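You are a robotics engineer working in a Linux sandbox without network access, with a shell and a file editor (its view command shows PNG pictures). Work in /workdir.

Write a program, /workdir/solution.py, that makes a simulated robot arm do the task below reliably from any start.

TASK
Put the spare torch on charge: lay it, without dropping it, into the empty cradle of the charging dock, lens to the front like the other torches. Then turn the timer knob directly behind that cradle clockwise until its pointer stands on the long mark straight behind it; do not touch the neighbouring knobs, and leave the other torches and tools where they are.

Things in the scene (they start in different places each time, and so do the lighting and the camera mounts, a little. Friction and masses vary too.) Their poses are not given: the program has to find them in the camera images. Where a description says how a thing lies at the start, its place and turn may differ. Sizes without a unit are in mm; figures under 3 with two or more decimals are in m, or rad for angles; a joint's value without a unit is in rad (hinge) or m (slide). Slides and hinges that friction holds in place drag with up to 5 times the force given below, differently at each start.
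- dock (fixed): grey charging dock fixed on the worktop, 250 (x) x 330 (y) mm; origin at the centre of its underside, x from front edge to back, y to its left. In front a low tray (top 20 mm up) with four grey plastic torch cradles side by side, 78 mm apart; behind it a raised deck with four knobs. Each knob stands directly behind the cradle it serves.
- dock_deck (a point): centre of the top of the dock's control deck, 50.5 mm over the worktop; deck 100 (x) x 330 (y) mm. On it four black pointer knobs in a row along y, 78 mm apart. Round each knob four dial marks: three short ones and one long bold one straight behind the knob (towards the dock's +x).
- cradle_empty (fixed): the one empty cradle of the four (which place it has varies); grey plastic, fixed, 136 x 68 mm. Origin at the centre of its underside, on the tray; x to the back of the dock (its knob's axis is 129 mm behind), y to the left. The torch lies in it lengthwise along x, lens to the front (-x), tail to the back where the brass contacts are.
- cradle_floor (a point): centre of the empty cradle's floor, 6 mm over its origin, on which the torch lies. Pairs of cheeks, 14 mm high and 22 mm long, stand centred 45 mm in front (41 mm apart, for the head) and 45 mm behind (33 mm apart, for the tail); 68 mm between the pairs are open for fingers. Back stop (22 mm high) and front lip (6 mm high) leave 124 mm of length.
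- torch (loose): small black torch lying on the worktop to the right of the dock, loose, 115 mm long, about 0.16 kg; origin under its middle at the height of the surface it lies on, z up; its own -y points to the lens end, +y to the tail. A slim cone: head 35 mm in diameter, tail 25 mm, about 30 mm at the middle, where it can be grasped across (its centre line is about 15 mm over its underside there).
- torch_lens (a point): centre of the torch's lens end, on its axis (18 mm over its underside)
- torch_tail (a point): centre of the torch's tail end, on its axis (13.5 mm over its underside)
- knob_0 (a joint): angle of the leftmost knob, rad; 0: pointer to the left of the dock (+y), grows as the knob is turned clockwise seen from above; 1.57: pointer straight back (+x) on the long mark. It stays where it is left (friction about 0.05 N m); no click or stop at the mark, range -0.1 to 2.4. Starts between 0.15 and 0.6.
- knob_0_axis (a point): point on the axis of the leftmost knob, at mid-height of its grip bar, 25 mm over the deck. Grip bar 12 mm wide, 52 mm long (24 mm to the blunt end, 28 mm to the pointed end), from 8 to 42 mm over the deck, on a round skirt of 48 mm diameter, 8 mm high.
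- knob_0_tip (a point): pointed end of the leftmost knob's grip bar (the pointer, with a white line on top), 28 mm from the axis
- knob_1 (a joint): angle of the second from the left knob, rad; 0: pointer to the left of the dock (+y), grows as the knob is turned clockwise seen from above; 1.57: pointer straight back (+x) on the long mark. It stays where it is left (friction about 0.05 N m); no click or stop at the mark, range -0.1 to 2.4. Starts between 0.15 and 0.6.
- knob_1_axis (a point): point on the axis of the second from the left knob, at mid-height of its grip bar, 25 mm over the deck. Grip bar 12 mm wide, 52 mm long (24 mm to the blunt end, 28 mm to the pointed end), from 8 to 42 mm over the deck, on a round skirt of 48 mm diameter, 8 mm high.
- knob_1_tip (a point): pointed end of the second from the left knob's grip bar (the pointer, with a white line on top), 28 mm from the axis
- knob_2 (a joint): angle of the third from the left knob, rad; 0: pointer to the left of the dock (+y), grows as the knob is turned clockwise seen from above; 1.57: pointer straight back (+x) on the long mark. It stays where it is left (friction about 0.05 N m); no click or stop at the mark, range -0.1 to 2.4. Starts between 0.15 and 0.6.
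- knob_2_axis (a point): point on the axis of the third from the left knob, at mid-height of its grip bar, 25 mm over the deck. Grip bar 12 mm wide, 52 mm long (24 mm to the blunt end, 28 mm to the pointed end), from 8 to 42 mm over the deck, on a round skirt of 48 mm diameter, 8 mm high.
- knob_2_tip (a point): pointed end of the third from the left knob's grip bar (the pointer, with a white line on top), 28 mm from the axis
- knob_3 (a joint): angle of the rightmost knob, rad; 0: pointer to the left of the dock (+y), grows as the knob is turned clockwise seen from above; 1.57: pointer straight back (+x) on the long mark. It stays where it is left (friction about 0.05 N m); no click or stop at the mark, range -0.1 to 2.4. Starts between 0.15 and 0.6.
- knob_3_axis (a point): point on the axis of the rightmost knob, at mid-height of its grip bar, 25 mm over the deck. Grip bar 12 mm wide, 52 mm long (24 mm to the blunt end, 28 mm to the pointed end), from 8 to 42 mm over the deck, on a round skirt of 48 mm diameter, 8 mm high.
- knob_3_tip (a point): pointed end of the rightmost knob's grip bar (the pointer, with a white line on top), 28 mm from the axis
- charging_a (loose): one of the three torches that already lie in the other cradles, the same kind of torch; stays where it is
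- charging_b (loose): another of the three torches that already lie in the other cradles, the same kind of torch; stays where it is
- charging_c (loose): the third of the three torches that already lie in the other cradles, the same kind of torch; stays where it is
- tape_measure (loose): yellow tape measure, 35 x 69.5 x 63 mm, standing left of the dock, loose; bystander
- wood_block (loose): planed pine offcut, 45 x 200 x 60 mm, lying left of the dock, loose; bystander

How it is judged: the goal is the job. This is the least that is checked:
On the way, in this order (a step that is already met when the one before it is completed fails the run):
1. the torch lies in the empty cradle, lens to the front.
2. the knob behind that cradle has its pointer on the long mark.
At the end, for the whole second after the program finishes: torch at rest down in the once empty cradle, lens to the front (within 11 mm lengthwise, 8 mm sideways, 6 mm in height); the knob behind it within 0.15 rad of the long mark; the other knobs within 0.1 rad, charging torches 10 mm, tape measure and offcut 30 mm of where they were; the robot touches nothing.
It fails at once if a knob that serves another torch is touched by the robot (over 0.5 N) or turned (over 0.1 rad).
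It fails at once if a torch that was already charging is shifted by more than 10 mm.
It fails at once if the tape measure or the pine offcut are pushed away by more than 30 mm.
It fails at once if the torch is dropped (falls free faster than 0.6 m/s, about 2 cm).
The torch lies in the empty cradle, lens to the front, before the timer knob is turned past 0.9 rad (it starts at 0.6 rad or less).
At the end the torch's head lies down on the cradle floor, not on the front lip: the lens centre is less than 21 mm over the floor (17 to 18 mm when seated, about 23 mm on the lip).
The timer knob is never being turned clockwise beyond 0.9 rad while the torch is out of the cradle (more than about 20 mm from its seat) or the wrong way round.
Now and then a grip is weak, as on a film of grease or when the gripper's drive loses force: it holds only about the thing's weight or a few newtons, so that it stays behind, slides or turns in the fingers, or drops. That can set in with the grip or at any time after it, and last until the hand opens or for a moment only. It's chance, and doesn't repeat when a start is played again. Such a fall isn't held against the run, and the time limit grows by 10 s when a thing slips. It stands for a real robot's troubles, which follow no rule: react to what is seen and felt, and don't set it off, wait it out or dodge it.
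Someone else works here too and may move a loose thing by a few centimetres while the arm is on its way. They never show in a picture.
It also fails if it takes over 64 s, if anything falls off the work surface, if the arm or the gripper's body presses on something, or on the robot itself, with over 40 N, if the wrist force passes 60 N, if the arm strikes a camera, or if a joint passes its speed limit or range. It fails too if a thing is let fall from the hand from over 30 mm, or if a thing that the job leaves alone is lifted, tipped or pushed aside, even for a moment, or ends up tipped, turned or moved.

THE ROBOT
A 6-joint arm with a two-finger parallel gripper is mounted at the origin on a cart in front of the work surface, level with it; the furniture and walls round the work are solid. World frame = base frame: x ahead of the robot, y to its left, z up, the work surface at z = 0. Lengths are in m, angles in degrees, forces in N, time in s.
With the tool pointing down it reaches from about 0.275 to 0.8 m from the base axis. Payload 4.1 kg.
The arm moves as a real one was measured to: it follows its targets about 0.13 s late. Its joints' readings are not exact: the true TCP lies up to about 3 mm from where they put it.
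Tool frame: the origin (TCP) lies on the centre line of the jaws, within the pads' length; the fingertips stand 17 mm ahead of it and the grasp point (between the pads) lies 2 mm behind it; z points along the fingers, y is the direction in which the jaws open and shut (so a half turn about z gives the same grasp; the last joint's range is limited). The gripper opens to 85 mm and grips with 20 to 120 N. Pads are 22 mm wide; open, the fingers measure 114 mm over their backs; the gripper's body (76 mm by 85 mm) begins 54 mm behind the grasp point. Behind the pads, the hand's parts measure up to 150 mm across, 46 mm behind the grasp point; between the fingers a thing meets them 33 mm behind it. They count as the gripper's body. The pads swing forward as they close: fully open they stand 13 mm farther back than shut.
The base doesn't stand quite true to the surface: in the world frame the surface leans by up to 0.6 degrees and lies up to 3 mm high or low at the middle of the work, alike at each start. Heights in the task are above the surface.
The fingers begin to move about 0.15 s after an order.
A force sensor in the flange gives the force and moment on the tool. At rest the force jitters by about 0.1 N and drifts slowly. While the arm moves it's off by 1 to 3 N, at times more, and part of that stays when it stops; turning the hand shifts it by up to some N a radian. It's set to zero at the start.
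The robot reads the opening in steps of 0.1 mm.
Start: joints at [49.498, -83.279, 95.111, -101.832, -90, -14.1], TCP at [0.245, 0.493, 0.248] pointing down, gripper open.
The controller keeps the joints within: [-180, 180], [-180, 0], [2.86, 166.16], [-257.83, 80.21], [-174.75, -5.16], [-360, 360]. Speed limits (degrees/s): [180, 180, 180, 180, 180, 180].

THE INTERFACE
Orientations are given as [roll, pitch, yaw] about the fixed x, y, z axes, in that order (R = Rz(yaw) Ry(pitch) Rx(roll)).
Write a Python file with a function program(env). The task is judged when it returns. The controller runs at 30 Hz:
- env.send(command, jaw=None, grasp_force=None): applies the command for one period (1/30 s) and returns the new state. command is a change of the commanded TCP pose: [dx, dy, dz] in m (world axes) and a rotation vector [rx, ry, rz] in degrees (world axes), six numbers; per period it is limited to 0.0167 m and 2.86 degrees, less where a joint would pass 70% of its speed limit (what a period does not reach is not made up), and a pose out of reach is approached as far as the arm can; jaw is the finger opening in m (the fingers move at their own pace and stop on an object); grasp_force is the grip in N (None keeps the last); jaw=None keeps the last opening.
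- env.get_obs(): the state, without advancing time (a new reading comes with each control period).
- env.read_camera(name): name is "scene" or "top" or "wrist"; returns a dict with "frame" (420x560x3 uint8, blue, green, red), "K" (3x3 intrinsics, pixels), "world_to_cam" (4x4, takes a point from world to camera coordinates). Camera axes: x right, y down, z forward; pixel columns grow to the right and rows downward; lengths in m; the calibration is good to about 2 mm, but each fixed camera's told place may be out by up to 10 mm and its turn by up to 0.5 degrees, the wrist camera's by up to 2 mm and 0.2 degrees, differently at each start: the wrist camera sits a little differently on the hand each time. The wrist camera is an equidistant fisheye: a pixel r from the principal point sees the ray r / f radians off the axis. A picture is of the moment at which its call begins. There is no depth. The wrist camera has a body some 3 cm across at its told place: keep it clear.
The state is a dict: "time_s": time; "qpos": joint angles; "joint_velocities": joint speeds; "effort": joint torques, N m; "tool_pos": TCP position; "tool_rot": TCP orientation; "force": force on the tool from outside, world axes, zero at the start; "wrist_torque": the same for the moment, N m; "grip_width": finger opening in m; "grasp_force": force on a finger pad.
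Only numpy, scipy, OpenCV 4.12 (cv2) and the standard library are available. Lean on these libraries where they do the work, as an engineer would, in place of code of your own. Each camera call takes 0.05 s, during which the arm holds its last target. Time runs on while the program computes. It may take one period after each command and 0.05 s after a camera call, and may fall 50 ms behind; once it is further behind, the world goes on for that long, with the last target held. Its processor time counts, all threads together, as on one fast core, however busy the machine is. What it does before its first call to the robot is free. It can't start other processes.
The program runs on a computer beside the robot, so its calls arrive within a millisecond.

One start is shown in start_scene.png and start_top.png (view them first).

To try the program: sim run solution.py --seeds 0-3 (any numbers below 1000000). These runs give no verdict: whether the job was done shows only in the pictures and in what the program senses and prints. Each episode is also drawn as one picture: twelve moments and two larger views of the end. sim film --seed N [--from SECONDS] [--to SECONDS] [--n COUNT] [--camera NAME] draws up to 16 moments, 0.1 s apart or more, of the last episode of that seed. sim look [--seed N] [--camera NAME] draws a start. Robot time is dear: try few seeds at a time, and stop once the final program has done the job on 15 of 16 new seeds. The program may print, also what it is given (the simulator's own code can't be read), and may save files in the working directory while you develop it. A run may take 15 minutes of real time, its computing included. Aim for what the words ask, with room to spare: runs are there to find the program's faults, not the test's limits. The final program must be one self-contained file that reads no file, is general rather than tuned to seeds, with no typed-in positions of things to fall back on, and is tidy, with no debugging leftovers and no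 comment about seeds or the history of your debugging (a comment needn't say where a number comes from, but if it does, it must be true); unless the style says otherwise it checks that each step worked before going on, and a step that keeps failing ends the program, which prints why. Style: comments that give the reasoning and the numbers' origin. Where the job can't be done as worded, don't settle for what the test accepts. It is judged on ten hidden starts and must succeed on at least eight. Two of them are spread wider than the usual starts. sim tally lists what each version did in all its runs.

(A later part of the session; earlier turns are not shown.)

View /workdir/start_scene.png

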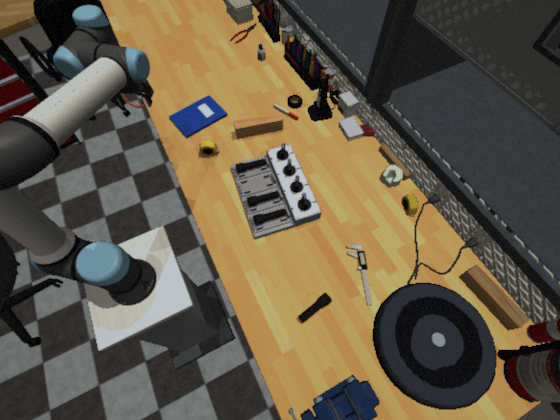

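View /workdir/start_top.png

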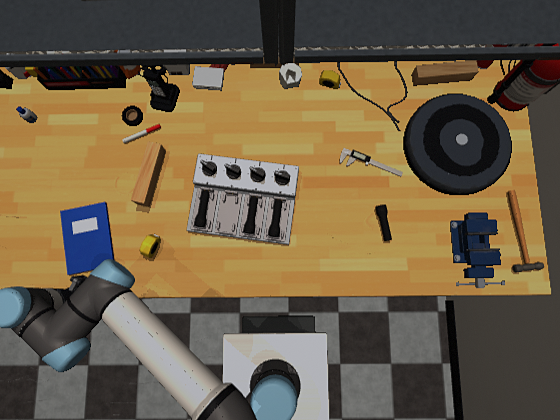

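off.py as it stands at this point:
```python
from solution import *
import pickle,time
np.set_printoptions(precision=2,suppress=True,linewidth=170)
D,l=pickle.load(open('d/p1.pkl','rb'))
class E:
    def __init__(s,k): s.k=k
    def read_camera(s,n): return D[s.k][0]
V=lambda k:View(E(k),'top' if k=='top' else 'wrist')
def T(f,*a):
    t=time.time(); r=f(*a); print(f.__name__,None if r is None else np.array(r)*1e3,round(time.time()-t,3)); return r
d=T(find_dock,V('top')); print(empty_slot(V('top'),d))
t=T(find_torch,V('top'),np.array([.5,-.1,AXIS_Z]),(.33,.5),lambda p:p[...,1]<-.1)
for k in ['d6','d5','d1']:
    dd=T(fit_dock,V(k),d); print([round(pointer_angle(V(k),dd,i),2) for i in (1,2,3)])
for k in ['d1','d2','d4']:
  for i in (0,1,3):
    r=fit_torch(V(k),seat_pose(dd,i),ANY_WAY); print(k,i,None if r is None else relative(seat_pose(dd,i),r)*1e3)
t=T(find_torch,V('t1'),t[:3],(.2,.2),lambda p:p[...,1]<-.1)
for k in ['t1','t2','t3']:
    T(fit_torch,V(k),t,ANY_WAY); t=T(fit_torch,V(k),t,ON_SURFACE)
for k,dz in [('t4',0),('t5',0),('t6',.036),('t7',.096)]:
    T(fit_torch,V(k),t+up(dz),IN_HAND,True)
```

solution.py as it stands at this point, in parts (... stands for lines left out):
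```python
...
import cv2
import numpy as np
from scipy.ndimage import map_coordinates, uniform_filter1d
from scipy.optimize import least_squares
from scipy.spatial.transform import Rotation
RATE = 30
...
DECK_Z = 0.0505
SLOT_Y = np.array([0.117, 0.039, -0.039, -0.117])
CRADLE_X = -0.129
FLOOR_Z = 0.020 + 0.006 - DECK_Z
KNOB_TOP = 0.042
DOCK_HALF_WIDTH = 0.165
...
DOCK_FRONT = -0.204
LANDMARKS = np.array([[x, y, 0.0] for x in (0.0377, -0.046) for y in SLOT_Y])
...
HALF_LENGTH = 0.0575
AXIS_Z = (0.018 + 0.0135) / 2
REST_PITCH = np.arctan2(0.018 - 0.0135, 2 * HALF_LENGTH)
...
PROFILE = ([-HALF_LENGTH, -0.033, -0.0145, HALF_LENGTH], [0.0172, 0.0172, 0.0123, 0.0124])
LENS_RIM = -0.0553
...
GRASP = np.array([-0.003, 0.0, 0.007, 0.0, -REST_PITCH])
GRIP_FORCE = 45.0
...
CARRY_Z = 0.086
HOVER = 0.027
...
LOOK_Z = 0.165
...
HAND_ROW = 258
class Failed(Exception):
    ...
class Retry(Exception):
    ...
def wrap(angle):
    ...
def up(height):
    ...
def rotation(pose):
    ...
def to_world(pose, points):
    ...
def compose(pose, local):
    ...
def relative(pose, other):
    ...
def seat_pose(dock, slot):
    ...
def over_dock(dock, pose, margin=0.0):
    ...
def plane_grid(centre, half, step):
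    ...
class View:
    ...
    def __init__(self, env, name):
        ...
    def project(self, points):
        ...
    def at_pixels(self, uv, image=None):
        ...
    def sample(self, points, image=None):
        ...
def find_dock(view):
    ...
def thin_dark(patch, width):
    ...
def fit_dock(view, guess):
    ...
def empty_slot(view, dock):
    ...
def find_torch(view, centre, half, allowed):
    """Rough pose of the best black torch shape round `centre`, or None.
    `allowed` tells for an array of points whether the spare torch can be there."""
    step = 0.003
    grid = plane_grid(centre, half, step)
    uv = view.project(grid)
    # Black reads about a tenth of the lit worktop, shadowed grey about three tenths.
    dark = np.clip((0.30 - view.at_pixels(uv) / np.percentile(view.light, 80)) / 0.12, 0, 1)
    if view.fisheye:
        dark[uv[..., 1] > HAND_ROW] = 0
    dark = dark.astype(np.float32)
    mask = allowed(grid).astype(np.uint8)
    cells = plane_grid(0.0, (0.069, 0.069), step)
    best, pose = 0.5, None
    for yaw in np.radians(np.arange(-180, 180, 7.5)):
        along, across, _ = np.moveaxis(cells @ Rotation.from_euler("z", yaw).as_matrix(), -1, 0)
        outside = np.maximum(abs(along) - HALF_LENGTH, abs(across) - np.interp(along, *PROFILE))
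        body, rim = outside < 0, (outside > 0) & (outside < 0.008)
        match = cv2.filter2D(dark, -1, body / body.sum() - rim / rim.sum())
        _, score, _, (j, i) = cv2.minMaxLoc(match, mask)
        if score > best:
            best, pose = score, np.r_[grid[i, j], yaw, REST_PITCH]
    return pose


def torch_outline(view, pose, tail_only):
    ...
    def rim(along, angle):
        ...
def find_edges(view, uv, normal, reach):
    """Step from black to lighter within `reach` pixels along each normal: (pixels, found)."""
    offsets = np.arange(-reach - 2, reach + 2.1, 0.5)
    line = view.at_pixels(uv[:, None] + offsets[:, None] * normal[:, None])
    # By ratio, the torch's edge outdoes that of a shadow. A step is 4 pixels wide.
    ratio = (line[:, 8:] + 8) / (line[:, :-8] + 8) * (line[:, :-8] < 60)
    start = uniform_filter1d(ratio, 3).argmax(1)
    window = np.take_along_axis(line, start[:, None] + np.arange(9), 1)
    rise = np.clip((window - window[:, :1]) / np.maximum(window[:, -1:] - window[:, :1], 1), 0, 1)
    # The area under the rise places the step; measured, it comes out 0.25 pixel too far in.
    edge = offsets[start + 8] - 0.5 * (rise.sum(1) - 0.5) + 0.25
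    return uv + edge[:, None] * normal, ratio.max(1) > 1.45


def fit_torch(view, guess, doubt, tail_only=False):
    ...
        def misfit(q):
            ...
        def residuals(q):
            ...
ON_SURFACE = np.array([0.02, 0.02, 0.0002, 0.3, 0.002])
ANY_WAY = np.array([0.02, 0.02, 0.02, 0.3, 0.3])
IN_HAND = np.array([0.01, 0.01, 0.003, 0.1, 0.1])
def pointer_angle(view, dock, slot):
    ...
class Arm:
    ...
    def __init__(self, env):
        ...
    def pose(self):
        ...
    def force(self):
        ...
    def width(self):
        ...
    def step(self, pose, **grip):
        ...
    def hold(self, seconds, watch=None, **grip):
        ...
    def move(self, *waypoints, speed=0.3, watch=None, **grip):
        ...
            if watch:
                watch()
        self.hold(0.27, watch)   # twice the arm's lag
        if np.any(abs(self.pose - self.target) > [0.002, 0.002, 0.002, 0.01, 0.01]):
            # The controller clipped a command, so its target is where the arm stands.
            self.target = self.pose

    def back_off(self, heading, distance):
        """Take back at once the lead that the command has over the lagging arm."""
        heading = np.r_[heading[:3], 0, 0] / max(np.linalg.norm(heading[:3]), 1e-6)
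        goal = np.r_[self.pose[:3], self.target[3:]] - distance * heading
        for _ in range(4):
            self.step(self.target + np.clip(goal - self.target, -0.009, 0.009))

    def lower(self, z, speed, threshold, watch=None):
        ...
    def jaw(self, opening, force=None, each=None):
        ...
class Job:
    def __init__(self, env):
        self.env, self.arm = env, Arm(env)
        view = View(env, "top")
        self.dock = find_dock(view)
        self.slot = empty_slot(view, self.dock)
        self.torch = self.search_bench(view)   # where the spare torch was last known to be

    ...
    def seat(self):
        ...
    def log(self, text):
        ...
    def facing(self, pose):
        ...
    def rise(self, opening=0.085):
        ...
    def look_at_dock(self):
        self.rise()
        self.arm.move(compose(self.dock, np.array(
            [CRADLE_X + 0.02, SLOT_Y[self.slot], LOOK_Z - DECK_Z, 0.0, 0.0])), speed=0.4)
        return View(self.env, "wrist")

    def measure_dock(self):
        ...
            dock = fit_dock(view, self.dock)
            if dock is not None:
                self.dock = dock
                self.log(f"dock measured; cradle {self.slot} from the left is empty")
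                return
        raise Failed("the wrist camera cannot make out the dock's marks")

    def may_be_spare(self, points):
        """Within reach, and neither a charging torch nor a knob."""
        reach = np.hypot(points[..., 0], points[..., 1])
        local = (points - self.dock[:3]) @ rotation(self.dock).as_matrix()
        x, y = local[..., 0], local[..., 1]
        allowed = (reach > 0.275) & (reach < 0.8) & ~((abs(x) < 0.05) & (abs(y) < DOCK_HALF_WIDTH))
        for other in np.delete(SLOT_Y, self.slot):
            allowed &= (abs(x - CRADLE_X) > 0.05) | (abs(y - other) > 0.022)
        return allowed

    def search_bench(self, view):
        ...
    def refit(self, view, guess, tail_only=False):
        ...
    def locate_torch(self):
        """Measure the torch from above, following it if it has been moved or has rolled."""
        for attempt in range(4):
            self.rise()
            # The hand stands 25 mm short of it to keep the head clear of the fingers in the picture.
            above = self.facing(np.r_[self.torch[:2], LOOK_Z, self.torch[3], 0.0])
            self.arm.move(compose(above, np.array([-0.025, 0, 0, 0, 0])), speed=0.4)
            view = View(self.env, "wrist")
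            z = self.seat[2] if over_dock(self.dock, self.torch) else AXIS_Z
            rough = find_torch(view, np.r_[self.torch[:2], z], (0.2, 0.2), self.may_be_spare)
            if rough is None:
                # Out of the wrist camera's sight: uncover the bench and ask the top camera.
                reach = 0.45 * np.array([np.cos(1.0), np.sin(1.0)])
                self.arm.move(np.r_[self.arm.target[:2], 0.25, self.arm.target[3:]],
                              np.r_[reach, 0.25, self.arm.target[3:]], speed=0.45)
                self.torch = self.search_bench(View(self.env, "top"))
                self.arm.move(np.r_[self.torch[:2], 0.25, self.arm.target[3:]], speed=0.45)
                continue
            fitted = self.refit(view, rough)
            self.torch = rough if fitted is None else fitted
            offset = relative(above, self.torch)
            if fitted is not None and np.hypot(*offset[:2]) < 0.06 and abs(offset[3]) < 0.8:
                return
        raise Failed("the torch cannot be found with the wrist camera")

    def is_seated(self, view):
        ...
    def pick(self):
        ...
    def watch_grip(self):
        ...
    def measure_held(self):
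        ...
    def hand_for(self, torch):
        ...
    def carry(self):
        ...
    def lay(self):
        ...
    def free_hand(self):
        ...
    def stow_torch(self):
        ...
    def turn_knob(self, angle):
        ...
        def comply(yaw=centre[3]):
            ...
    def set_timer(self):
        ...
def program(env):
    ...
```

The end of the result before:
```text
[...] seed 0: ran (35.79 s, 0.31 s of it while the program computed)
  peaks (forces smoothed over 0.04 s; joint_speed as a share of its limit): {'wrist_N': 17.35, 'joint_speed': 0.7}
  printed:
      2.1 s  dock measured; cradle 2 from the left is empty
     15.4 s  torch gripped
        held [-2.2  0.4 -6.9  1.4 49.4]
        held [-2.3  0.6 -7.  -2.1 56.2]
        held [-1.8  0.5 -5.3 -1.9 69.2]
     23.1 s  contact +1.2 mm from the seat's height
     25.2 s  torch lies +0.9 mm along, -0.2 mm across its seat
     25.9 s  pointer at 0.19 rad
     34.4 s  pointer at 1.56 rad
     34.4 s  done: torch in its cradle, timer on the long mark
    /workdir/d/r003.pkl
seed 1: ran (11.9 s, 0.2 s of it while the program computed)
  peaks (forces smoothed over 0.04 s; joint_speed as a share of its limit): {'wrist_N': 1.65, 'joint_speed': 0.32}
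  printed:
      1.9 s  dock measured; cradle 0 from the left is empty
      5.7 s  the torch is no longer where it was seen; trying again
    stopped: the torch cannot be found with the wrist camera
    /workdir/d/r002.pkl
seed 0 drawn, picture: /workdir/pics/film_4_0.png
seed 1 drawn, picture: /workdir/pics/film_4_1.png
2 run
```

```bash
cd /workdir; cat > show.py <<'E'
import pickle,sys,cv2,numpy as np
S,L=pickle.load(open(f'd/r{sys.argv[1]}.pkl','rb'))
idx=[int(a) for a in sys.argv[2:]] or range(len(S))
I=[]
for i in idx:
    n,c,s=S[i]; im=c['frame'].copy(); cv2.putText(im,f"{i} {s['time_s'] if s else 0:.1f}",(5,25),0,.8,(0,0,255),2); I.append(im)
while len(I)%4: I.append(I[0]*0)
m=np.vstack([np.hstack(I[i:i+4]) for i in range(0,len(I),4)])
cv2.imwrite('m.png',cv2.resize(m,None,fx=.8,fy=.8,interpolation=cv2.INTER_AREA))
E
python3 show.py 002
```

View /workdir/m.png

View /workdir/pics/film_4_0.png

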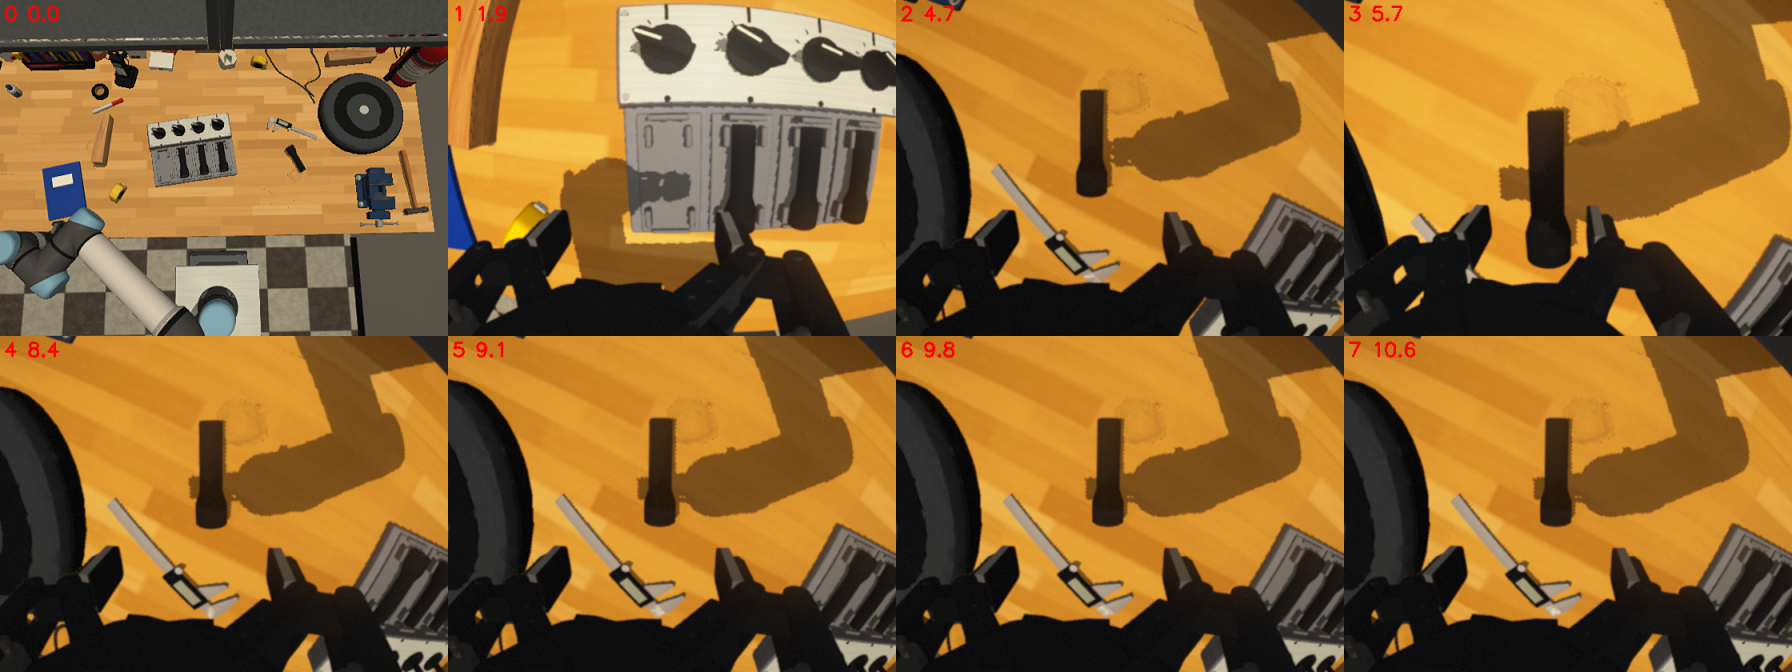

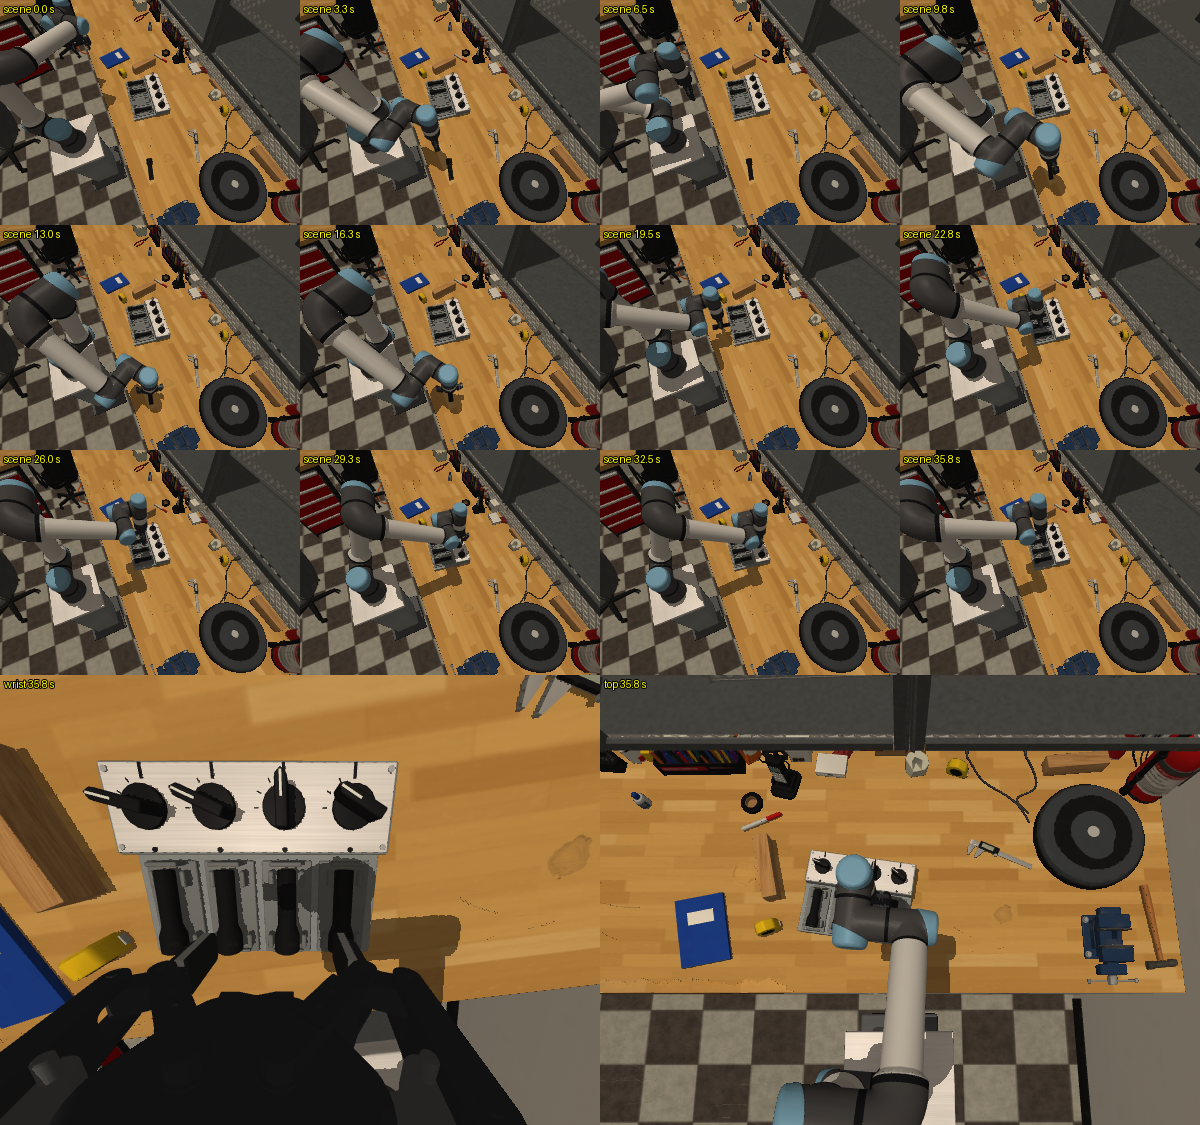

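```bash
cd /workdir; python3 show.py 003; python3 - <<'E'
import pickle,cv2,numpy as np
np.set_printoptions(linewidth=200)
S,L=pickle.load(open('d/r002.pkl','rb'))
im=S[4][1]['frame']
for r in (110,130,160,200,230): print(r,im[r,240:290:3].tolist())
print(np.percentile(im.max(2),80))
S,L=pickle.load(open('d/r003.pkl','rb'))
for s in L:
    if np.abs(s['joint_velocities']).max()>115: print(round(s['time_s'],2),s['joint_velocities'].round(0),s['tool_pos'].round(2))
for s in L[::4]:
    if 28<s['time_s']<33.5: print(round(s['time_s'],2),s['tool_pos'].round(4),s['tool_rot'].round(1)[2],s['force'].round(1),s['wrist_torque'].round(2),round(s['grip_width'],4),round(s['grasp_force'],1))
E
```

View /workdir/m.png

```text
110 [[37, 136, 210], [44, 143, 216], [50, 150, 222], [24, 60, 99], [21, 43, 65], [19, 41, 63], [21, 43, 68], [18, 41, 67], [18, 40, 62], [22, 42, 66], [16, 38, 63], [20, 44, 65], [20, 40, 64], [23, 76, 118], [42, 128, 194], [44, 141, 209], [46, 146, 216]]
130 [[49, 149, 221], [46, 149, 221], [46, 149, 222], [22, 71, 112], [14, 36, 57], [15, 36, 57], [24, 42, 64], [16, 37, 60], [19, 39, 60], [20, 38, 59], [19, 37, 59], [24, 40, 62], [12, 34, 57], [25, 71, 112], [32, 96, 148], [46, 141, 208], [44, 139, 206]]
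160 [[51, 154, 225], [51, 151, 225], [49, 153, 224], [24, 73, 117], [19, 35, 50], [15, 34, 50], [22, 38, 56], [22, 34, 50], [14, 34, 47], [19, 34, 49], [15, 31, 50], [18, 34, 49], [15, 33, 52], [25, 77, 121], [31, 107, 169], [45, 148, 222], [44, 149, 219]]
200 [[23, 74, 118], [25, 77, 117], [23, 68, 106], [14, 25, 37], [12, 23, 35], [15, 24, 38], [11, 22, 35], [12, 22, 37], [15, 24, 37], [3, 20, 34], [13, 27, 39], [10, 22, 35], [14, 23, 39], [12, 29, 49], [22, 71, 114], [20, 73, 115], [25, 73, 114]]
230 [[35, 128, 204], [29, 119, 195], [19, 27, 38], [12, 21, 33], [13, 22, 32], [20, 27, 40], [18, 27, 37], [22, 29, 38], [16, 26, 39], [19, 28, 40], [22, 26, 39], [19, 27, 40], [17, 27, 38], [19, 27, 39], [10, 31, 54], [41, 130, 200], [37, 138, 213]]
220.0
6.2 [119.   1.  -0.  -1.   0. 118.] [ 0.21 -0.02  0.25]
6.23 [122.   8.  -1.  -6.   0. 121.] [ 0.21 -0.    0.25]
6.27 [124.  13.  -2. -11.  -0. 122.] [0.21 0.01 0.25]
6.3 [125.  19.  -3. -16.  -0. 123.] [0.21 0.03 0.25]
6.33 [125.  24.  -5. -19.  -0. 124.] [0.22 0.04 0.25]
6.37 [125.  29.  -6. -23.  -0. 125.] [0.22 0.05 0.25]
6.4 [126.  34.  -8. -26.  -0. 125.] [0.22 0.07 0.25]
6.43 [125.  39.  -9. -29.  -0. 124.] [0.22 0.08 0.25]
6.47 [124.  43. -11. -32.   0. 122.] [0.22 0.1  0.25]
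6.5 [120.  47. -13. -33.  -0. 119.] [0.22 0.11 0.25]
6.53 [117.  50. -15. -34.  -0. 115.] [0.22 0.12 0.25]
28.01 [0.6148 0.0822 0.1129] 71.2 [-1.3  0.3  0.1] [0.02 0.05 0.  ] 0.032 0.0
28.14 [0.6148 0.0822 0.109 ] 71.2 [-0.6  1.2 -0.6] [ 0.03  0.04 -0.  ] 0.032 0.0
28.27 [0.6148 0.0822 0.105 ] 71.2 [-1.9  0.1  0.1] [0.02 0.05 0.01] 0.032 0.0
28.41 [0.6148 0.0822 0.101 ] 71.2 [-1.1 -0.1  0.6] [0.01 0.02 0.01] 0.032 0.0
28.54 [0.6148 0.0822 0.097 ] 71.2 [-0.8 -0.5 -0.1] [-0.01  0.03  0.  ] 0.032 0.0
28.68 [0.6148 0.0822 0.093 ] 71.2 [-0.8  0.6  0.7] [ 0.03  0.03 -0.01] 0.032 0.0
28.81 [0.6148 0.0822 0.089 ] 71.2 [-1.4  0.7  0.2] [0.03 0.05 0.  ] 0.032 0.0
28.94 [0.6148 0.0822 0.0851] 71.2 [-0.5  0.3  0.9] [-0.    0.03  0.02] 0.032 0.0
29.07 [0.6148 0.0822 0.0836] 71.2 [-0.6 -0.1  0. ] [0.01 0.04 0.  ] 0.032 0.0
29.21 [0.6148 0.0822 0.0835] 71.2 [-1. -0. -0.] [-0.    0.04  0.  ] 0.032 0.0
29.34 [0.6148 0.0822 0.0835] 71.2 [-1.1  0.   0.3] [-0.    0.04  0.01] 0.032 0.0
29.48 [0.6148 0.0822 0.0835] 71.2 [-0.8 -0.1  0. ] [-0.    0.03 -0.  ] 0.0212 0.0
29.61 [0.6159 0.0818 0.0838] 71.1 [13.4 -1.7 -6.2] [-0.61 -3.65  0.15] 0.0111 52.0
29.74 [0.6162 0.0817 0.0838] 71.1 [ 5.2 -1.2  0.1] [-0.5  -1.25  0.14] 0.0111 52.9
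29.88 [0.6164 0.0817 0.0838] 70.7 [-0.8 -0.6  3.3] [-0.43  0.2   0.13] 0.0111 53.4
30.01 [0.6164 0.0817 0.0838] 69.3 [-0.9 -1.4  3.7] [-0.41  0.45  0.14] 0.0111 53.4
30.14 [0.6165 0.0817 0.0838] 66.7 [-0.6 -1.1  4.9] [-0.29  0.29  0.13] 0.0111 53.4
30.27 [0.6165 0.0817 0.0838] 62.9 [ 0.9 -1.   3.1] [-0.18  0.11  0.14] 0.0111 53.3
30.41 [0.6166 0.0816 0.0838] 58.2 [ 1.8 -1.3  3.3] [-0.12  0.09  0.13] 0.0111 53.3
30.54 [0.6167 0.0816 0.0838] 52.6 [ 0.6 -1.1  4. ] [-0.09  0.2   0.14] 0.0111 53.3
30.68 [0.6168 0.0815 0.0838] 46.3 [ 0.6 -1.5  4.1] [-0.06  0.2   0.14] 0.0111 53.3
30.81 [0.6169 0.0815 0.0838] 39.6 [ 1.3 -1.2  3.8] [-0.07  0.13  0.13] 0.0111 53.3
30.94 [0.617  0.0814 0.0838] 32.6 [ 1.1 -3.3  5.2] [-0.17  0.21  0.13] 0.0111 53.3
31.07 [0.6171 0.0813 0.0838] 25.5 [ 0.4 -2.7  4.1] [-0.11  0.4   0.13] 0.0111 53.4
31.21 [0.6172 0.0812 0.0838] 18.7 [ 1.1 -2.9  4.8] [-0.08  0.55  0.11] 0.0111 53.5
31.34 [0.6173 0.0811 0.0838] 12.3 [-0.4 -3.6  5.8] [-0.05  0.79  0.12] 0.0111 53.5
31.48 [0.6174 0.081  0.0838] 6.5 [-0.1 -3.4  6.1] [0.   0.96 0.1 ] 0.0111 53.6
31.61 [0.6174 0.0808 0.0838] 1.6 [-0.4 -3.3  6. ] [0.17 1.02 0.09] 0.0111 53.6
31.74 [0.6174 0.0807 0.0838] -2.4 [-0.7 -2.2  6.5] [0.35 1.08 0.09] 0.0111 53.6
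31.88 [0.6174 0.0807 0.0838] -5.3 [-0.6 -2.2  5.9] [0.5  1.13 0.07] 0.0111 53.7
32.01 [0.6175 0.0806 0.0838] -7.0 [-1.3 -1.4  6.6] [0.7  1.23 0.07] 0.0111 53.7
32.14 [0.6175 0.0806 0.0838] -7.6 [-1.1 -1.6  6.7] [0.85 1.27 0.06] 0.0111 53.7
32.27 [0.6175 0.0805 0.0838] -7.7 [-1.3 -1.   6.3] [0.98 1.27 0.07] 0.0111 53.7
32.41 [0.6175 0.0805 0.0838] -7.7 [-1.2 -0.3  6.8] [1.05 1.26 0.07] 0.0111 53.7
32.54 [0.6176 0.08   0.0835] -7.7 [ 3.7 -4.6  0. ] [-0.17 -0.13 -0.04] 0.0268 0.0
32.67 [0.6176 0.08   0.0835] -7.7 [ 4.  -5.  -0.2] [-0.16 -0.14 -0.06] 0.032 0.0
32.81 [0.6176 0.08   0.0836] -7.7 [ 3.8 -4.7 -0.5] [-0.17 -0.13 -0.05] 0.032 0.0
32.94 [0.6174 0.08   0.089 ] -7.7 [ 4.  -5.  -2.1] [-0.16 -0.15 -0.06] 0.032 0.0
33.08 [0.6176 0.08   0.1056] -7.7 [ 5.4 -4.3 -0.6] [-0.16 -0.15 -0.07] 0.032 0.0
33.21 [0.6179 0.08   0.1228] -7.7 [ 6.1 -3.7 -0.2] [-0.16 -0.16 -0.06] 0.032 0.0
33.34 [0.6178 0.08   0.1292] -7.7 [ 5.3 -4.7 -0. ] [-0.16 -0.17 -0.06] 0.032 0.0
33.48 [0.6176 0.08   0.13  ] -7.7 [ 4.8 -4.4 -0.6] [-0.16 -0.15 -0.05] 0.032 0.0
```

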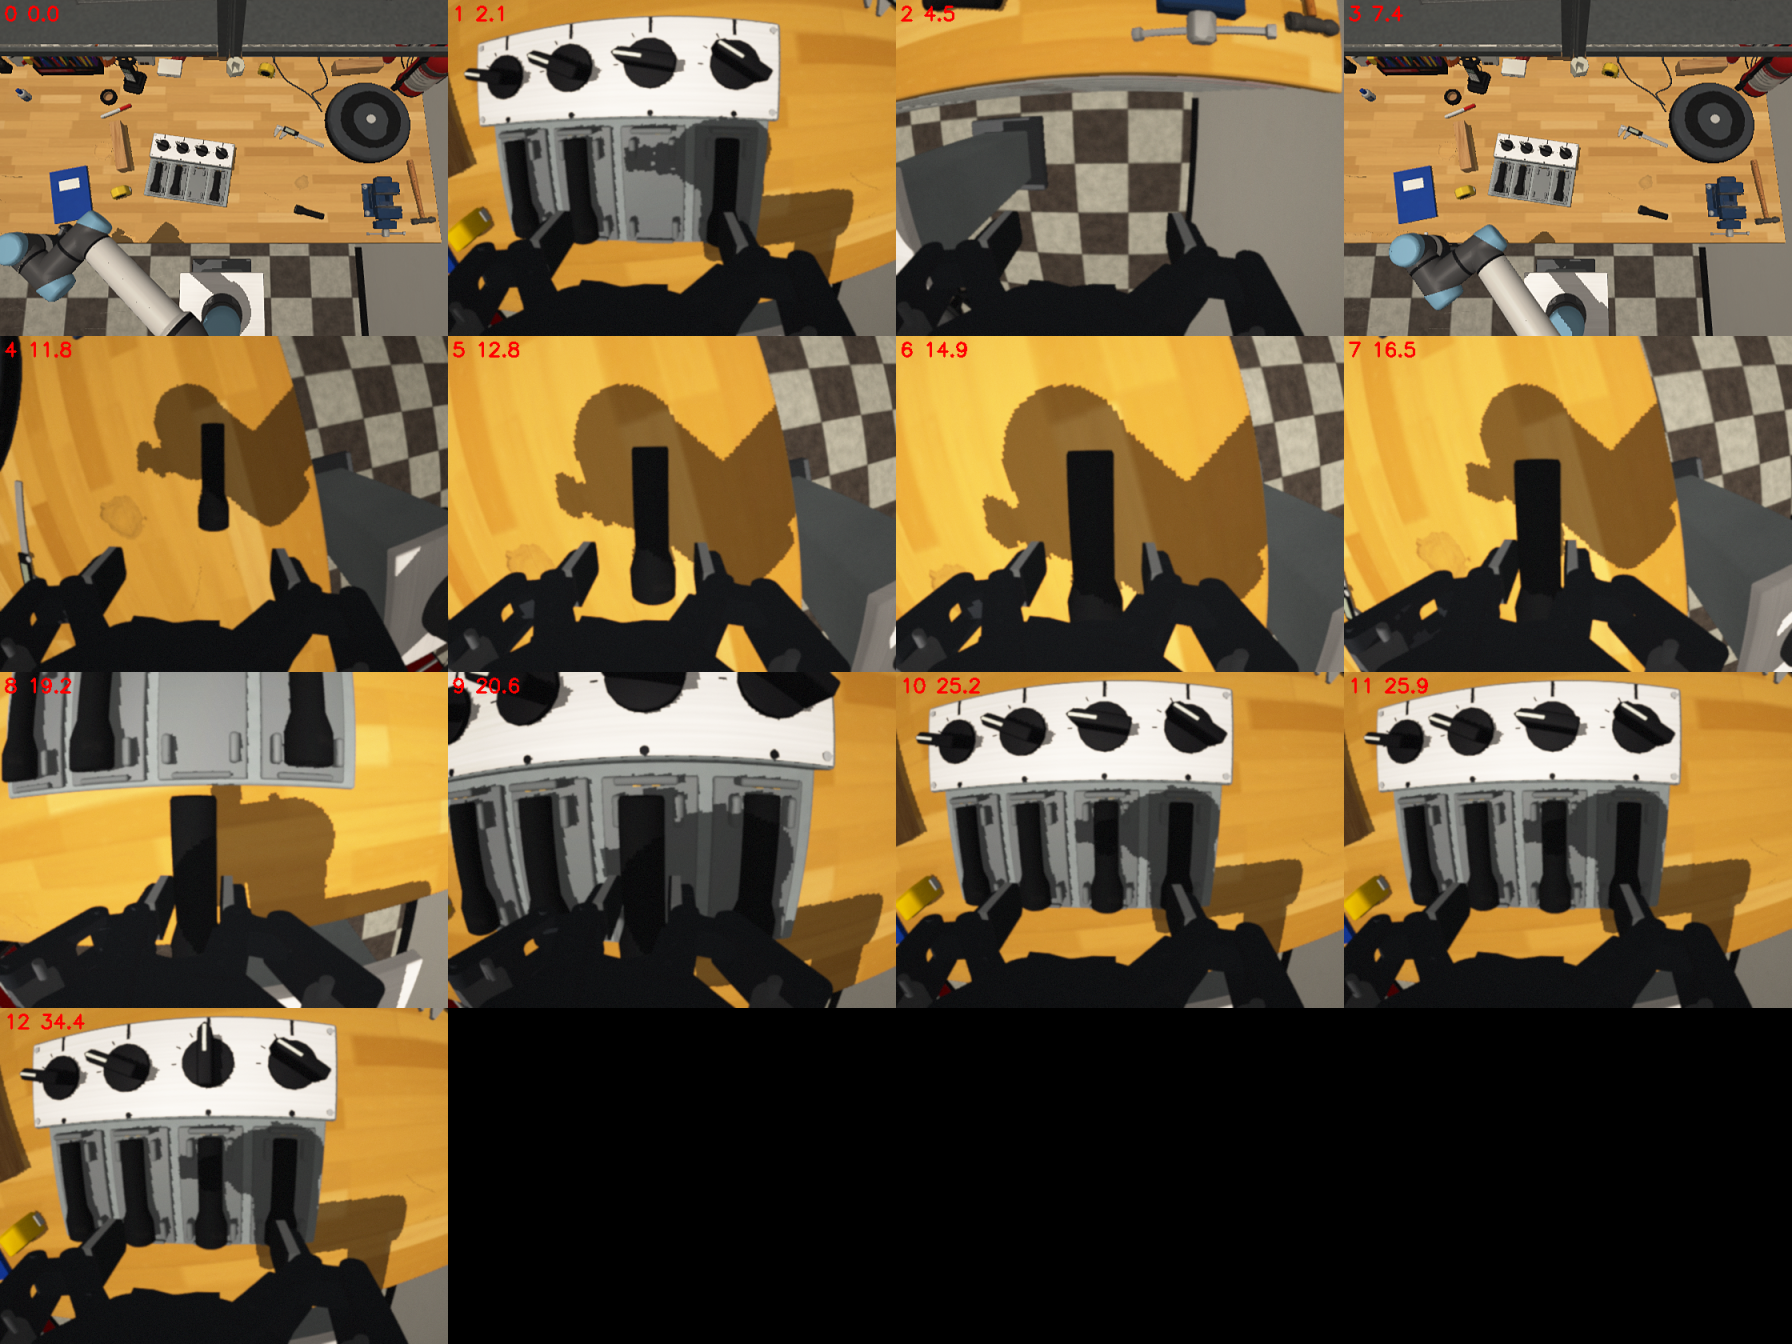

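```bash
cd /workdir; python3 - <<'E'
s=open('solution.py').read()
def rep(a,b):
    global s
    assert s.count(a)==1,a
    s=s.replace(a,b)
rep('''    # Black reads about a tenth of the lit worktop, shadowed grey about three tenths.
    dark = np.clip((0.30 - view.at_pixels(uv) / np.percentile(view.light, 80)) / 0.12, 0, 1)
    if view.fisheye:
        dark[uv[..., 1] > HAND_ROW] = 0
    dark = dark.astype(np.float32)
    mask = allowed(grid).astype(np.uint8)
''','''    # Darkness of things under 45 mm wide, as a ratio to their surroundings, since glare
    # on the lens can lift black to grey. A shadow gives up to about 0.6, the torch 1.
    light = np.log(view.at_pixels(uv) + 8)
    disc = cv2.getStructuringElement(cv2.MORPH_ELLIPSE, (15, 15))
    dark = np.minimum(cv2.morphologyEx(light, cv2.MORPH_BLACKHAT, disc) / 1.2, 1)
    if view.fisheye:
        dark[uv[..., 1] > HAND_ROW] = 0
    # The worktop is orange in any light; the floor and the walls beside it are grey.
    blue, _, red = cv2.split(view.at_pixels(uv, view.frame).astype(np.float32))
    on_wood = cv2.blur(np.float32(red > 1.7 * blue + 10), (31, 31)) > 0.35
    mask = allowed(grid, on_wood).astype(np.uint8)
''')
rep("`allowed` tells for an array of points whether the spare torch can be there.","`allowed(points, on_wood)` tells where the spare torch can be.")
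rep("best, pose = 0.5, None","best, pose = 0.45, None")
rep('''    # By ratio, the torch's edge outdoes that of a shadow. A step is 4 pixels wide.
    ratio = (line[:, 8:] + 8) / (line[:, :-8] + 8) * (line[:, :-8] < 60)
''','''    # A step is 4 pixels wide. Unlike a shadow's edge, the torch's starts from
    # about the darkest level on the line.
    black = line[:, :-8] < 1.3 * line.min(1, keepdims=True) + 20
    ratio = (line[:, 8:] + 8) / (line[:, :-8] + 8) * black
''')
rep("ratio.max(1) > 1.45","ratio.max(1) > 1.3")
rep('''    def may_be_spare(self, points):
        """Within reach, and neither a charging torch nor a knob."""''','''    def may_be_spare(self, points, on_wood):
        """On the worktop or the tray, within reach, and not one of the charging torches."""''')
rep('''        allowed = (reach > 0.275) & (reach < 0.8) & ~((abs(x) < 0.05) & (abs(y) < DOCK_HALF_WIDTH))
''','''        on_tray = (x > DOCK_FRONT - 0.02) & (x < -0.05) & (abs(y) < DOCK_HALF_WIDTH + 0.02)
        allowed = (on_wood | on_tray) & (reach > 0.275) & (reach < 0.8)
''')
rep('''                reach = 0.45 * np.array([np.cos(1.0), np.sin(1.0)])
                self.arm.move(np.r_[self.arm.target[:2], 0.25, self.arm.target[3:]],
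                              np.r_[reach, 0.25, self.arm.target[3:]], speed=0.45)
                self.torch = self.search_bench(View(self.env, "top"))
                self.arm.move(np.r_[self.torch[:2], 0.25, self.arm.target[3:]], speed=0.45)
''','''                self.arm.travel(self.home)
                self.torch = self.search_bench(View(self.env, "top"))
''')
rep('''        view = View(env, "top")
''','''        self.home = self.arm.pose
        view = View(env, "top")
''')
rep("self.arm.move(compose(above, np.array([-0.025, 0, 0, 0, 0])), speed=0.4)","self.arm.travel(compose(above, np.array([-0.025, 0, 0, 0, 0])))")
rep('''        self.arm.move(compose(self.dock, np.array(
            [CRADLE_X + 0.02, SLOT_Y[self.slot], LOOK_Z - DECK_Z, 0.0, 0.0])), speed=0.4)''','''        self.arm.travel(compose(self.dock, np.array(
            [CRADLE_X + 0.02, SLOT_Y[self.slot], LOOK_Z - DECK_Z, 0.0, 0.0])))''')
rep('''    def back_off(self''','''    def travel(self, goal):
        """Long move on an arc round the base: a straight line could pass too near it."""
        if np.allclose(goal, self.target, atol=1e-3):
            return
        polar = [np.r_[np.hypot(p[0], p[1]), np.arctan2(p[1], p[0]), p[2:]] for p in (self.target, goal)]
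        self.move(*(np.r_[r * np.cos(a), r * np.sin(a), rest]
                    for r, a, *rest in np.linspace(*polar, 9)[1:]), speed=0.4)

    def back_off(self''')
rep("for attempt in range(4):\n            self.rise()","for _ in range(4):\n            self.rise()")
open('solution.py','w').write(s)
E
cat > off3.py <<'E'
from solution import *
import pickle,sys
np.set_printoptions(precision=1,suppress=True,linewidth=170)
class E:
    def __init__(s,c): s.c=c
    def read_camera(s,n): return s.c
for r in sys.argv[1:]:
    S,L=pickle.load(open(f'd/r{r}.pkl','rb')); V=[View(E(c),n) for n,c,_ in S]
    j=Job.__new__(Job); j.dock=find_dock(V[0]); j.slot=empty_slot(V[0],j.dock); t=j.search_bench(V[0]); print(r,t*1e3)
    for i,v in enumerate(V):
        if S[i][0]=='wrist' and abs(S[i][2]['tool_pos'][2]-.165)<.001 and np.linalg.norm(S[i][2]['tool_pos'][:2]-t[:2])<.1:
            g=find_torch(v,t[:3],(.2,.2),j.may_be_spare); print(i,g*1e3,j.refit(v,g)*1e3,fit_torch(v,g,ANY_WAY)*1e3)
E
python3 off3.py 002 003; python3 off.py 2>&1 | tail -3; cat solution.py tail.py > dev.py; sim run dev.py --seeds 1-4
```

```text
002 [  552.2  -311.1    15.8 -2618.     39.1]
2 [  564.2  -323.1    15.8 -2618.     39.1] [  565.   -323.1    15.7 -2639.8    39. ] [  565.   -323.1    15.7 -2641.7    22. ]
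4 [  564.2  -323.1    15.8 -2618.     39.1] [  565.2  -323.2    15.8 -2641.9    39. ] [  564.6  -323.3    18.4 -2649.2   -51.5]
5 [  564.2  -323.1    15.8 -2618.     39.1] [  565.3  -323.1    15.8 -2642.9    39. ] [  564.8  -323.2    18.1 -2648.7   -47.5]
6 [  564.2  -323.1    15.8 -2618.     39.1] [  565.3  -323.1    15.8 -2642.8    39. ] [  565.   -323.2    17.2 -2646.2   -21.5]
7 [  564.2  -323.1    15.8 -2618.     39.1] [  565.3  -323.1    15.8 -2642.7    39. ] [  565.   -323.2    17.  -2646.    -16.5]
003 [  380.   -340.5    15.8 -1832.6    39.1]
4 [  377.   -337.5    15.8 -1832.6    39.1] [  377.   -338.7    15.7 -1830.9    39.1] [  377.1  -338.6    15.  -1830.2    53.6]
    mask = allowed(grid, on_wood).astype(np.uint8)
           ~~~~~~~^^^^^^^^^^^^^^^
TypeError: <lambda>() takes 1 positional argument but 2 were given
seed 1: ran (28.04 s, 0.23 s of it while the program computed)
  peaks (forces smoothed over 0.04 s; joint_speed as a share of its limit): {'wrist_N': 22.4, 'joint_speed': 0.43}
  printed:
      2.0 s  dock measured; cradle 0 from the left is empty
      8.3 s  torch gripped
        held [  2.2   2.5  -7.3 -15.6  49.9]
        held [  2.4   2.5  -7.1 -12.1  67.9]
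        held [  2.5   2.4  -6.4 -12.7  62.7]
     16.4 s  contact +0.9 mm from the seat's height
     18.5 s  torch lies +0.1 mm along, -0.7 mm across its seat
     18.6 s  pointer at 0.39 rad
     26.7 s  pointer at 1.57 rad
     26.7 s  done: torch in its cradle, timer on the long mark
    /workdir/d/r006.pkl
seed 2: ran (28.94 s, 0.26 s of it while the program computed)
  peaks (forces smoothed over 0.04 s; joint_speed as a share of its limit): {'wrist_N': 17.44, 'joint_speed': 0.44}; upsets: ['torch was moved 19 mm at 4.2 s']
  printed:
      2.1 s  dock measured; cradle 1 from the left is empty
      8.6 s  torch gripped
        held [ 2.4  0.9 -7.4 -2.9 77.3]
        held [ 2.1  1.1 -8.3 -4.7 77.5]
        held [ 2.3  0.9 -7.3 -6.8 47. ]
     17.0 s  contact +0.2 mm from the seat's height
     19.1 s  torch lies +0.8 mm along, -0.2 mm across its seat
     19.2 s  pointer at 0.24 rad
     27.6 s  pointer at 1.55 rad
     27.6 s  done: torch in its cradle, timer on the long mark
    /workdir/d/r007.pkl
seed 3: ran (26.06 s, 0.17 s of it while the program computed)
  peaks (forces smoothed over 0.04 s; joint_speed as a share of its limit): {'wrist_N': 11.98, 'joint_speed': 0.54}; upsets: ['torch was moved 25 mm at 2.9 s']
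  printed:
      2.4 s  dock measured; cradle 2 from the left is empty
      7.7 s  torch gripped
        held [ 2.4  1.2 -6.4 -3.9 62.6]
        held [ 2.5  1.3 -6.6 -8.5 67.2]
        held [  2.2   1.4  -7.  -16.2  27.4]
     14.8 s  contact -0.2 mm from the seat's height
     16.9 s  torch lies +0.2 mm along, -0.0 mm across its seat
     17.0 s  pointer at 0.55 rad
     24.7 s  pointer at 1.56 rad
     24.7 s  done: torch in its cradle, timer on the long mark
    /workdir/d/r004.pkl
seed 4: ran (25.41 s, 0.19 s of it while the program computed)
  peaks (forces smoothed over 0.04 s; joint_speed as a share of its limit): {'wrist_N': 13.01, 'joint_speed': 0.43}
  printed:
      2.1 s  dock measured; cradle 1 from the left is empty
      7.1 s  torch gripped
        held [ 2.5  1.2 -8.6 -2.1 64.8]
        held [ 2.3  1.2 -8.4 -1.4 79.9]
        held [ 2.5  1.1 -7.7 -1.2 73.6]
     14.3 s  contact +1.8 mm from the seat's height
     16.3 s  torch lies +0.4 mm along, +0.2 mm across its seat
     16.4 s  pointer at 0.59 rad
     24.1 s  pointer at 1.56 rad
     24.1 s  done: torch in its cradle, timer on the long mark
    /workdir/d/r005.pkl
seed 1 drawn, picture: /workdir/pics/film_8_1.png
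seed 2 drawn, picture: /workdir/pics/film_8_2.png
seed 3 drawn, picture: /workdir/pics/film_8_3.png
seed 4 drawn, picture: /workdir/pics/film_8_4.png
4 run
```

View /workdir/pics/film_8_1.png

```bash
cd /workdir; sim run dev.py --seeds 5-10
```

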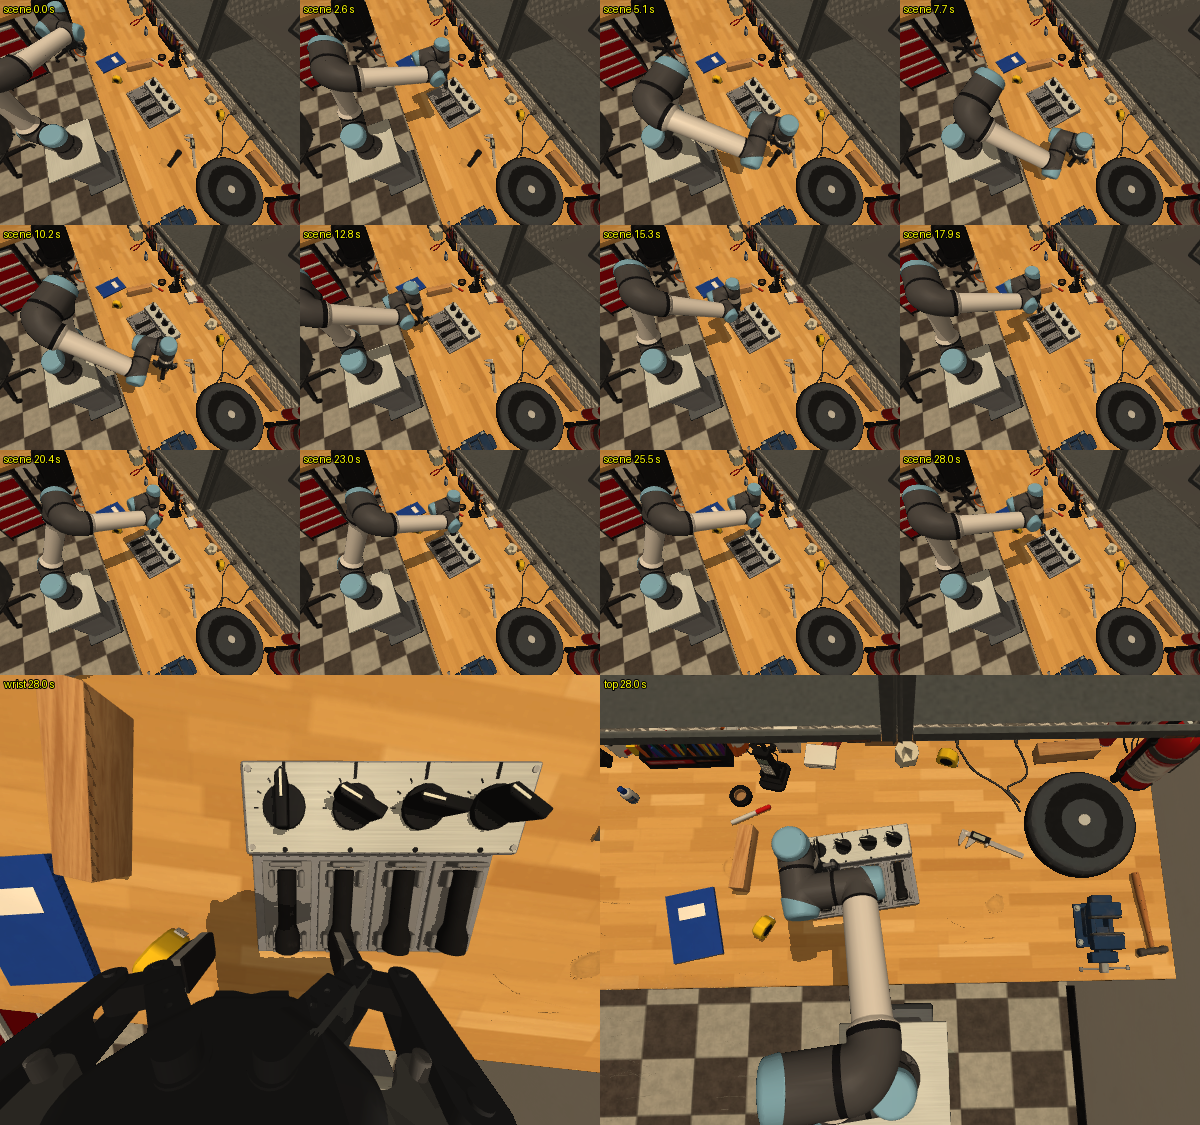

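```text
seed 5: ran (27.61 s, 0.16 s of it while the program computed)
  peaks (forces smoothed over 0.04 s; joint_speed as a share of its limit): {'wrist_N': 14.03, 'joint_speed': 0.4}
  printed:
      2.6 s  dock measured; cradle 3 from the left is empty
      8.8 s  torch gripped
        held [ 2.7  0.9 -8.1 -4.1 60.6]
        held [ 2.8  1.  -8.3 -0.6 58. ]
        held [ 3.   0.8 -7.5 -1.3 56.1]
     16.4 s  contact +1.1 mm from the seat's height
     18.5 s  torch lies +0.6 mm along, -0.2 mm across its seat
     18.6 s  pointer at 0.58 rad
     26.3 s  pointer at 1.56 rad
     26.3 s  done: torch in its cradle, timer on the long mark
    /workdir/d/r008.pkl
seed 6: ran (27.38 s, 0.2 s of it while the program computed)
  peaks (forces smoothed over 0.04 s; joint_speed as a share of its limit): {'wrist_N': 10.84, 'joint_speed': 0.43}
  printed:
      2.0 s  dock measured; cradle 1 from the left is empty
      7.7 s  torch gripped
        held [ 3.   0.8 -6.3 -4.3 57.7]
        held [ 2.9  0.7 -6.1 -1.5 58.8]
        held [ 3.1  0.5 -5.2  1.4 61.8]
     15.5 s  contact +1.0 mm from the seat's height
     17.6 s  torch lies +0.1 mm along, +0.1 mm across its seat
     17.7 s  pointer at 0.27 rad
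     26.0 s  pointer at 1.56 rad
     26.0 s  done: torch in its cradle, timer on the long mark
    /workdir/d/r009.pkl
seed 7: ran (42.95 s, 0.2 s of it while the program computed)
  peaks (forces smoothed over 0.04 s; joint_speed as a share of its limit): {'wrist_N': 13.03, 'joint_speed': 0.43}
  printed:
      2.1 s  dock measured; cradle 0 from the left is empty
      8.6 s  torch gripped
        held [  3.    1.9  -7.  -15.   48.9]
        held [ 3.1  1.6 -6.3 -6.6 62.5]
        held [ 3.3  1.5 -5.7 -6.5 61.6]
     16.6 s  contact +2.9 mm from the seat's height
     18.7 s  torch lies -4.7 mm along, -0.9 mm across its seat
     18.7 s  the torch is not down in its cradle; trying again
     21.4 s  torch lies -4.6 mm along, -1.0 mm across its seat
     24.9 s  torch gripped
        held [  2.5   1.8  -7.1 -10.3  59.9]
        held [ 2.5  1.8 -7.3 -7.5 66.6]
        held [ 2.6  1.6 -6.1 -6.8 75.5]
     31.0 s  contact +1.1 mm from the seat's height
     33.1 s  torch lies +0.2 mm along, -0.3 mm across its seat
     33.1 s  pointer at 0.21 rad
     41.6 s  pointer at 1.55 rad
     41.6 s  done: torch in its cradle, timer on the long mark
    /workdir/d/r011.pkl
seed 8: ran (26.93 s, 0.18 s of it while the program computed)
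  peaks (forces smoothed over 0.04 s; joint_speed as a share of its limit): {'wrist_N': 14.69, 'joint_speed': 0.46}; upsets: ['torch was moved 16 mm at 3.5 s']
  printed:
      2.2 s  dock measured; cradle 2 from the left is empty
      7.8 s  torch gripped
        held [  3.1   2.   -6.8 -11.3  69.6]
        held [ 2.9  1.8 -6.8 -7.  85.7]
        held [ 3.1  1.8 -5.9 -7.1 88.9]
     15.3 s  contact +2.1 mm from the seat's height
     17.4 s  torch lies +1.0 mm along, -0.4 mm across its seat
     17.5 s  pointer at 0.36 rad
     25.6 s  pointer at 1.56 rad
     25.6 s  done: torch in its cradle, timer on the long mark
    /workdir/d/r010.pkl
seed 9: ran (25.51 s, 0.19 s of it while the program computed)
  peaks (forces smoothed over 0.04 s; joint_speed as a share of its limit): {'wrist_N': 6.0, 'joint_speed': 0.41}; upsets: ['torch was moved 22 mm at 3.3 s']
  printed:
      2.6 s  dock measured; cradle 3 from the left is empty
      7.6 s  torch gripped
        held [ 2.5  0.4 -6.4  2.4 59.1]
        held [ 2.4  0.2 -5.6  6.3 82.1]
        held [ 2.5 -0.  -4.4  8.7 91.7]
     14.0 s  contact +3.7 mm from the seat's height
     16.1 s  torch lies +1.1 mm along, +0.1 mm across its seat
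     16.2 s  pointer at 0.43 rad
     24.2 s  pointer at 1.56 rad
     24.2 s  done: torch in its cradle, timer on the long mark
    /workdir/d/r013.pkl
seed 10: ran (26.02 s, 0.17 s of it while the program computed)
  peaks (forces smoothed over 0.04 s; joint_speed as a share of its limit): {'wrist_N': 26.73, 'joint_speed': 0.41}
  printed:
      2.5 s  dock measured; cradle 2 from the left is empty
      7.6 s  torch gripped
        held [  2.8   2.6  -8.9 -14.5  53. ]
        held [  2.8   2.5  -8.3 -11.8  72.7]
        held [  2.8   2.3  -7.1 -10.   91.2]
     14.5 s  contact +1.9 mm from the seat's height
     16.6 s  torch lies +1.0 mm along, -0.8 mm across its seat
     16.7 s  pointer at 0.44 rad
     24.7 s  pointer at 1.57 rad
     24.7 s  done: torch in its cradle, timer on the long mark
    /workdir/d/r012.pkl
seed 5 drawn, picture: /workdir/pics/film_14_5.png
seed 6 drawn, picture: /workdir/pics/film_14_6.png
seed 7 drawn, picture: /workdir/pics/film_14_7.png
seed 8 drawn, picture: /workdir/pics/film_14_8.png
seed 9 drawn, picture: /workdir/pics/film_14_9.png
seed 10 drawn, picture: /workdir/pics/film_14_10.png
6 run
```

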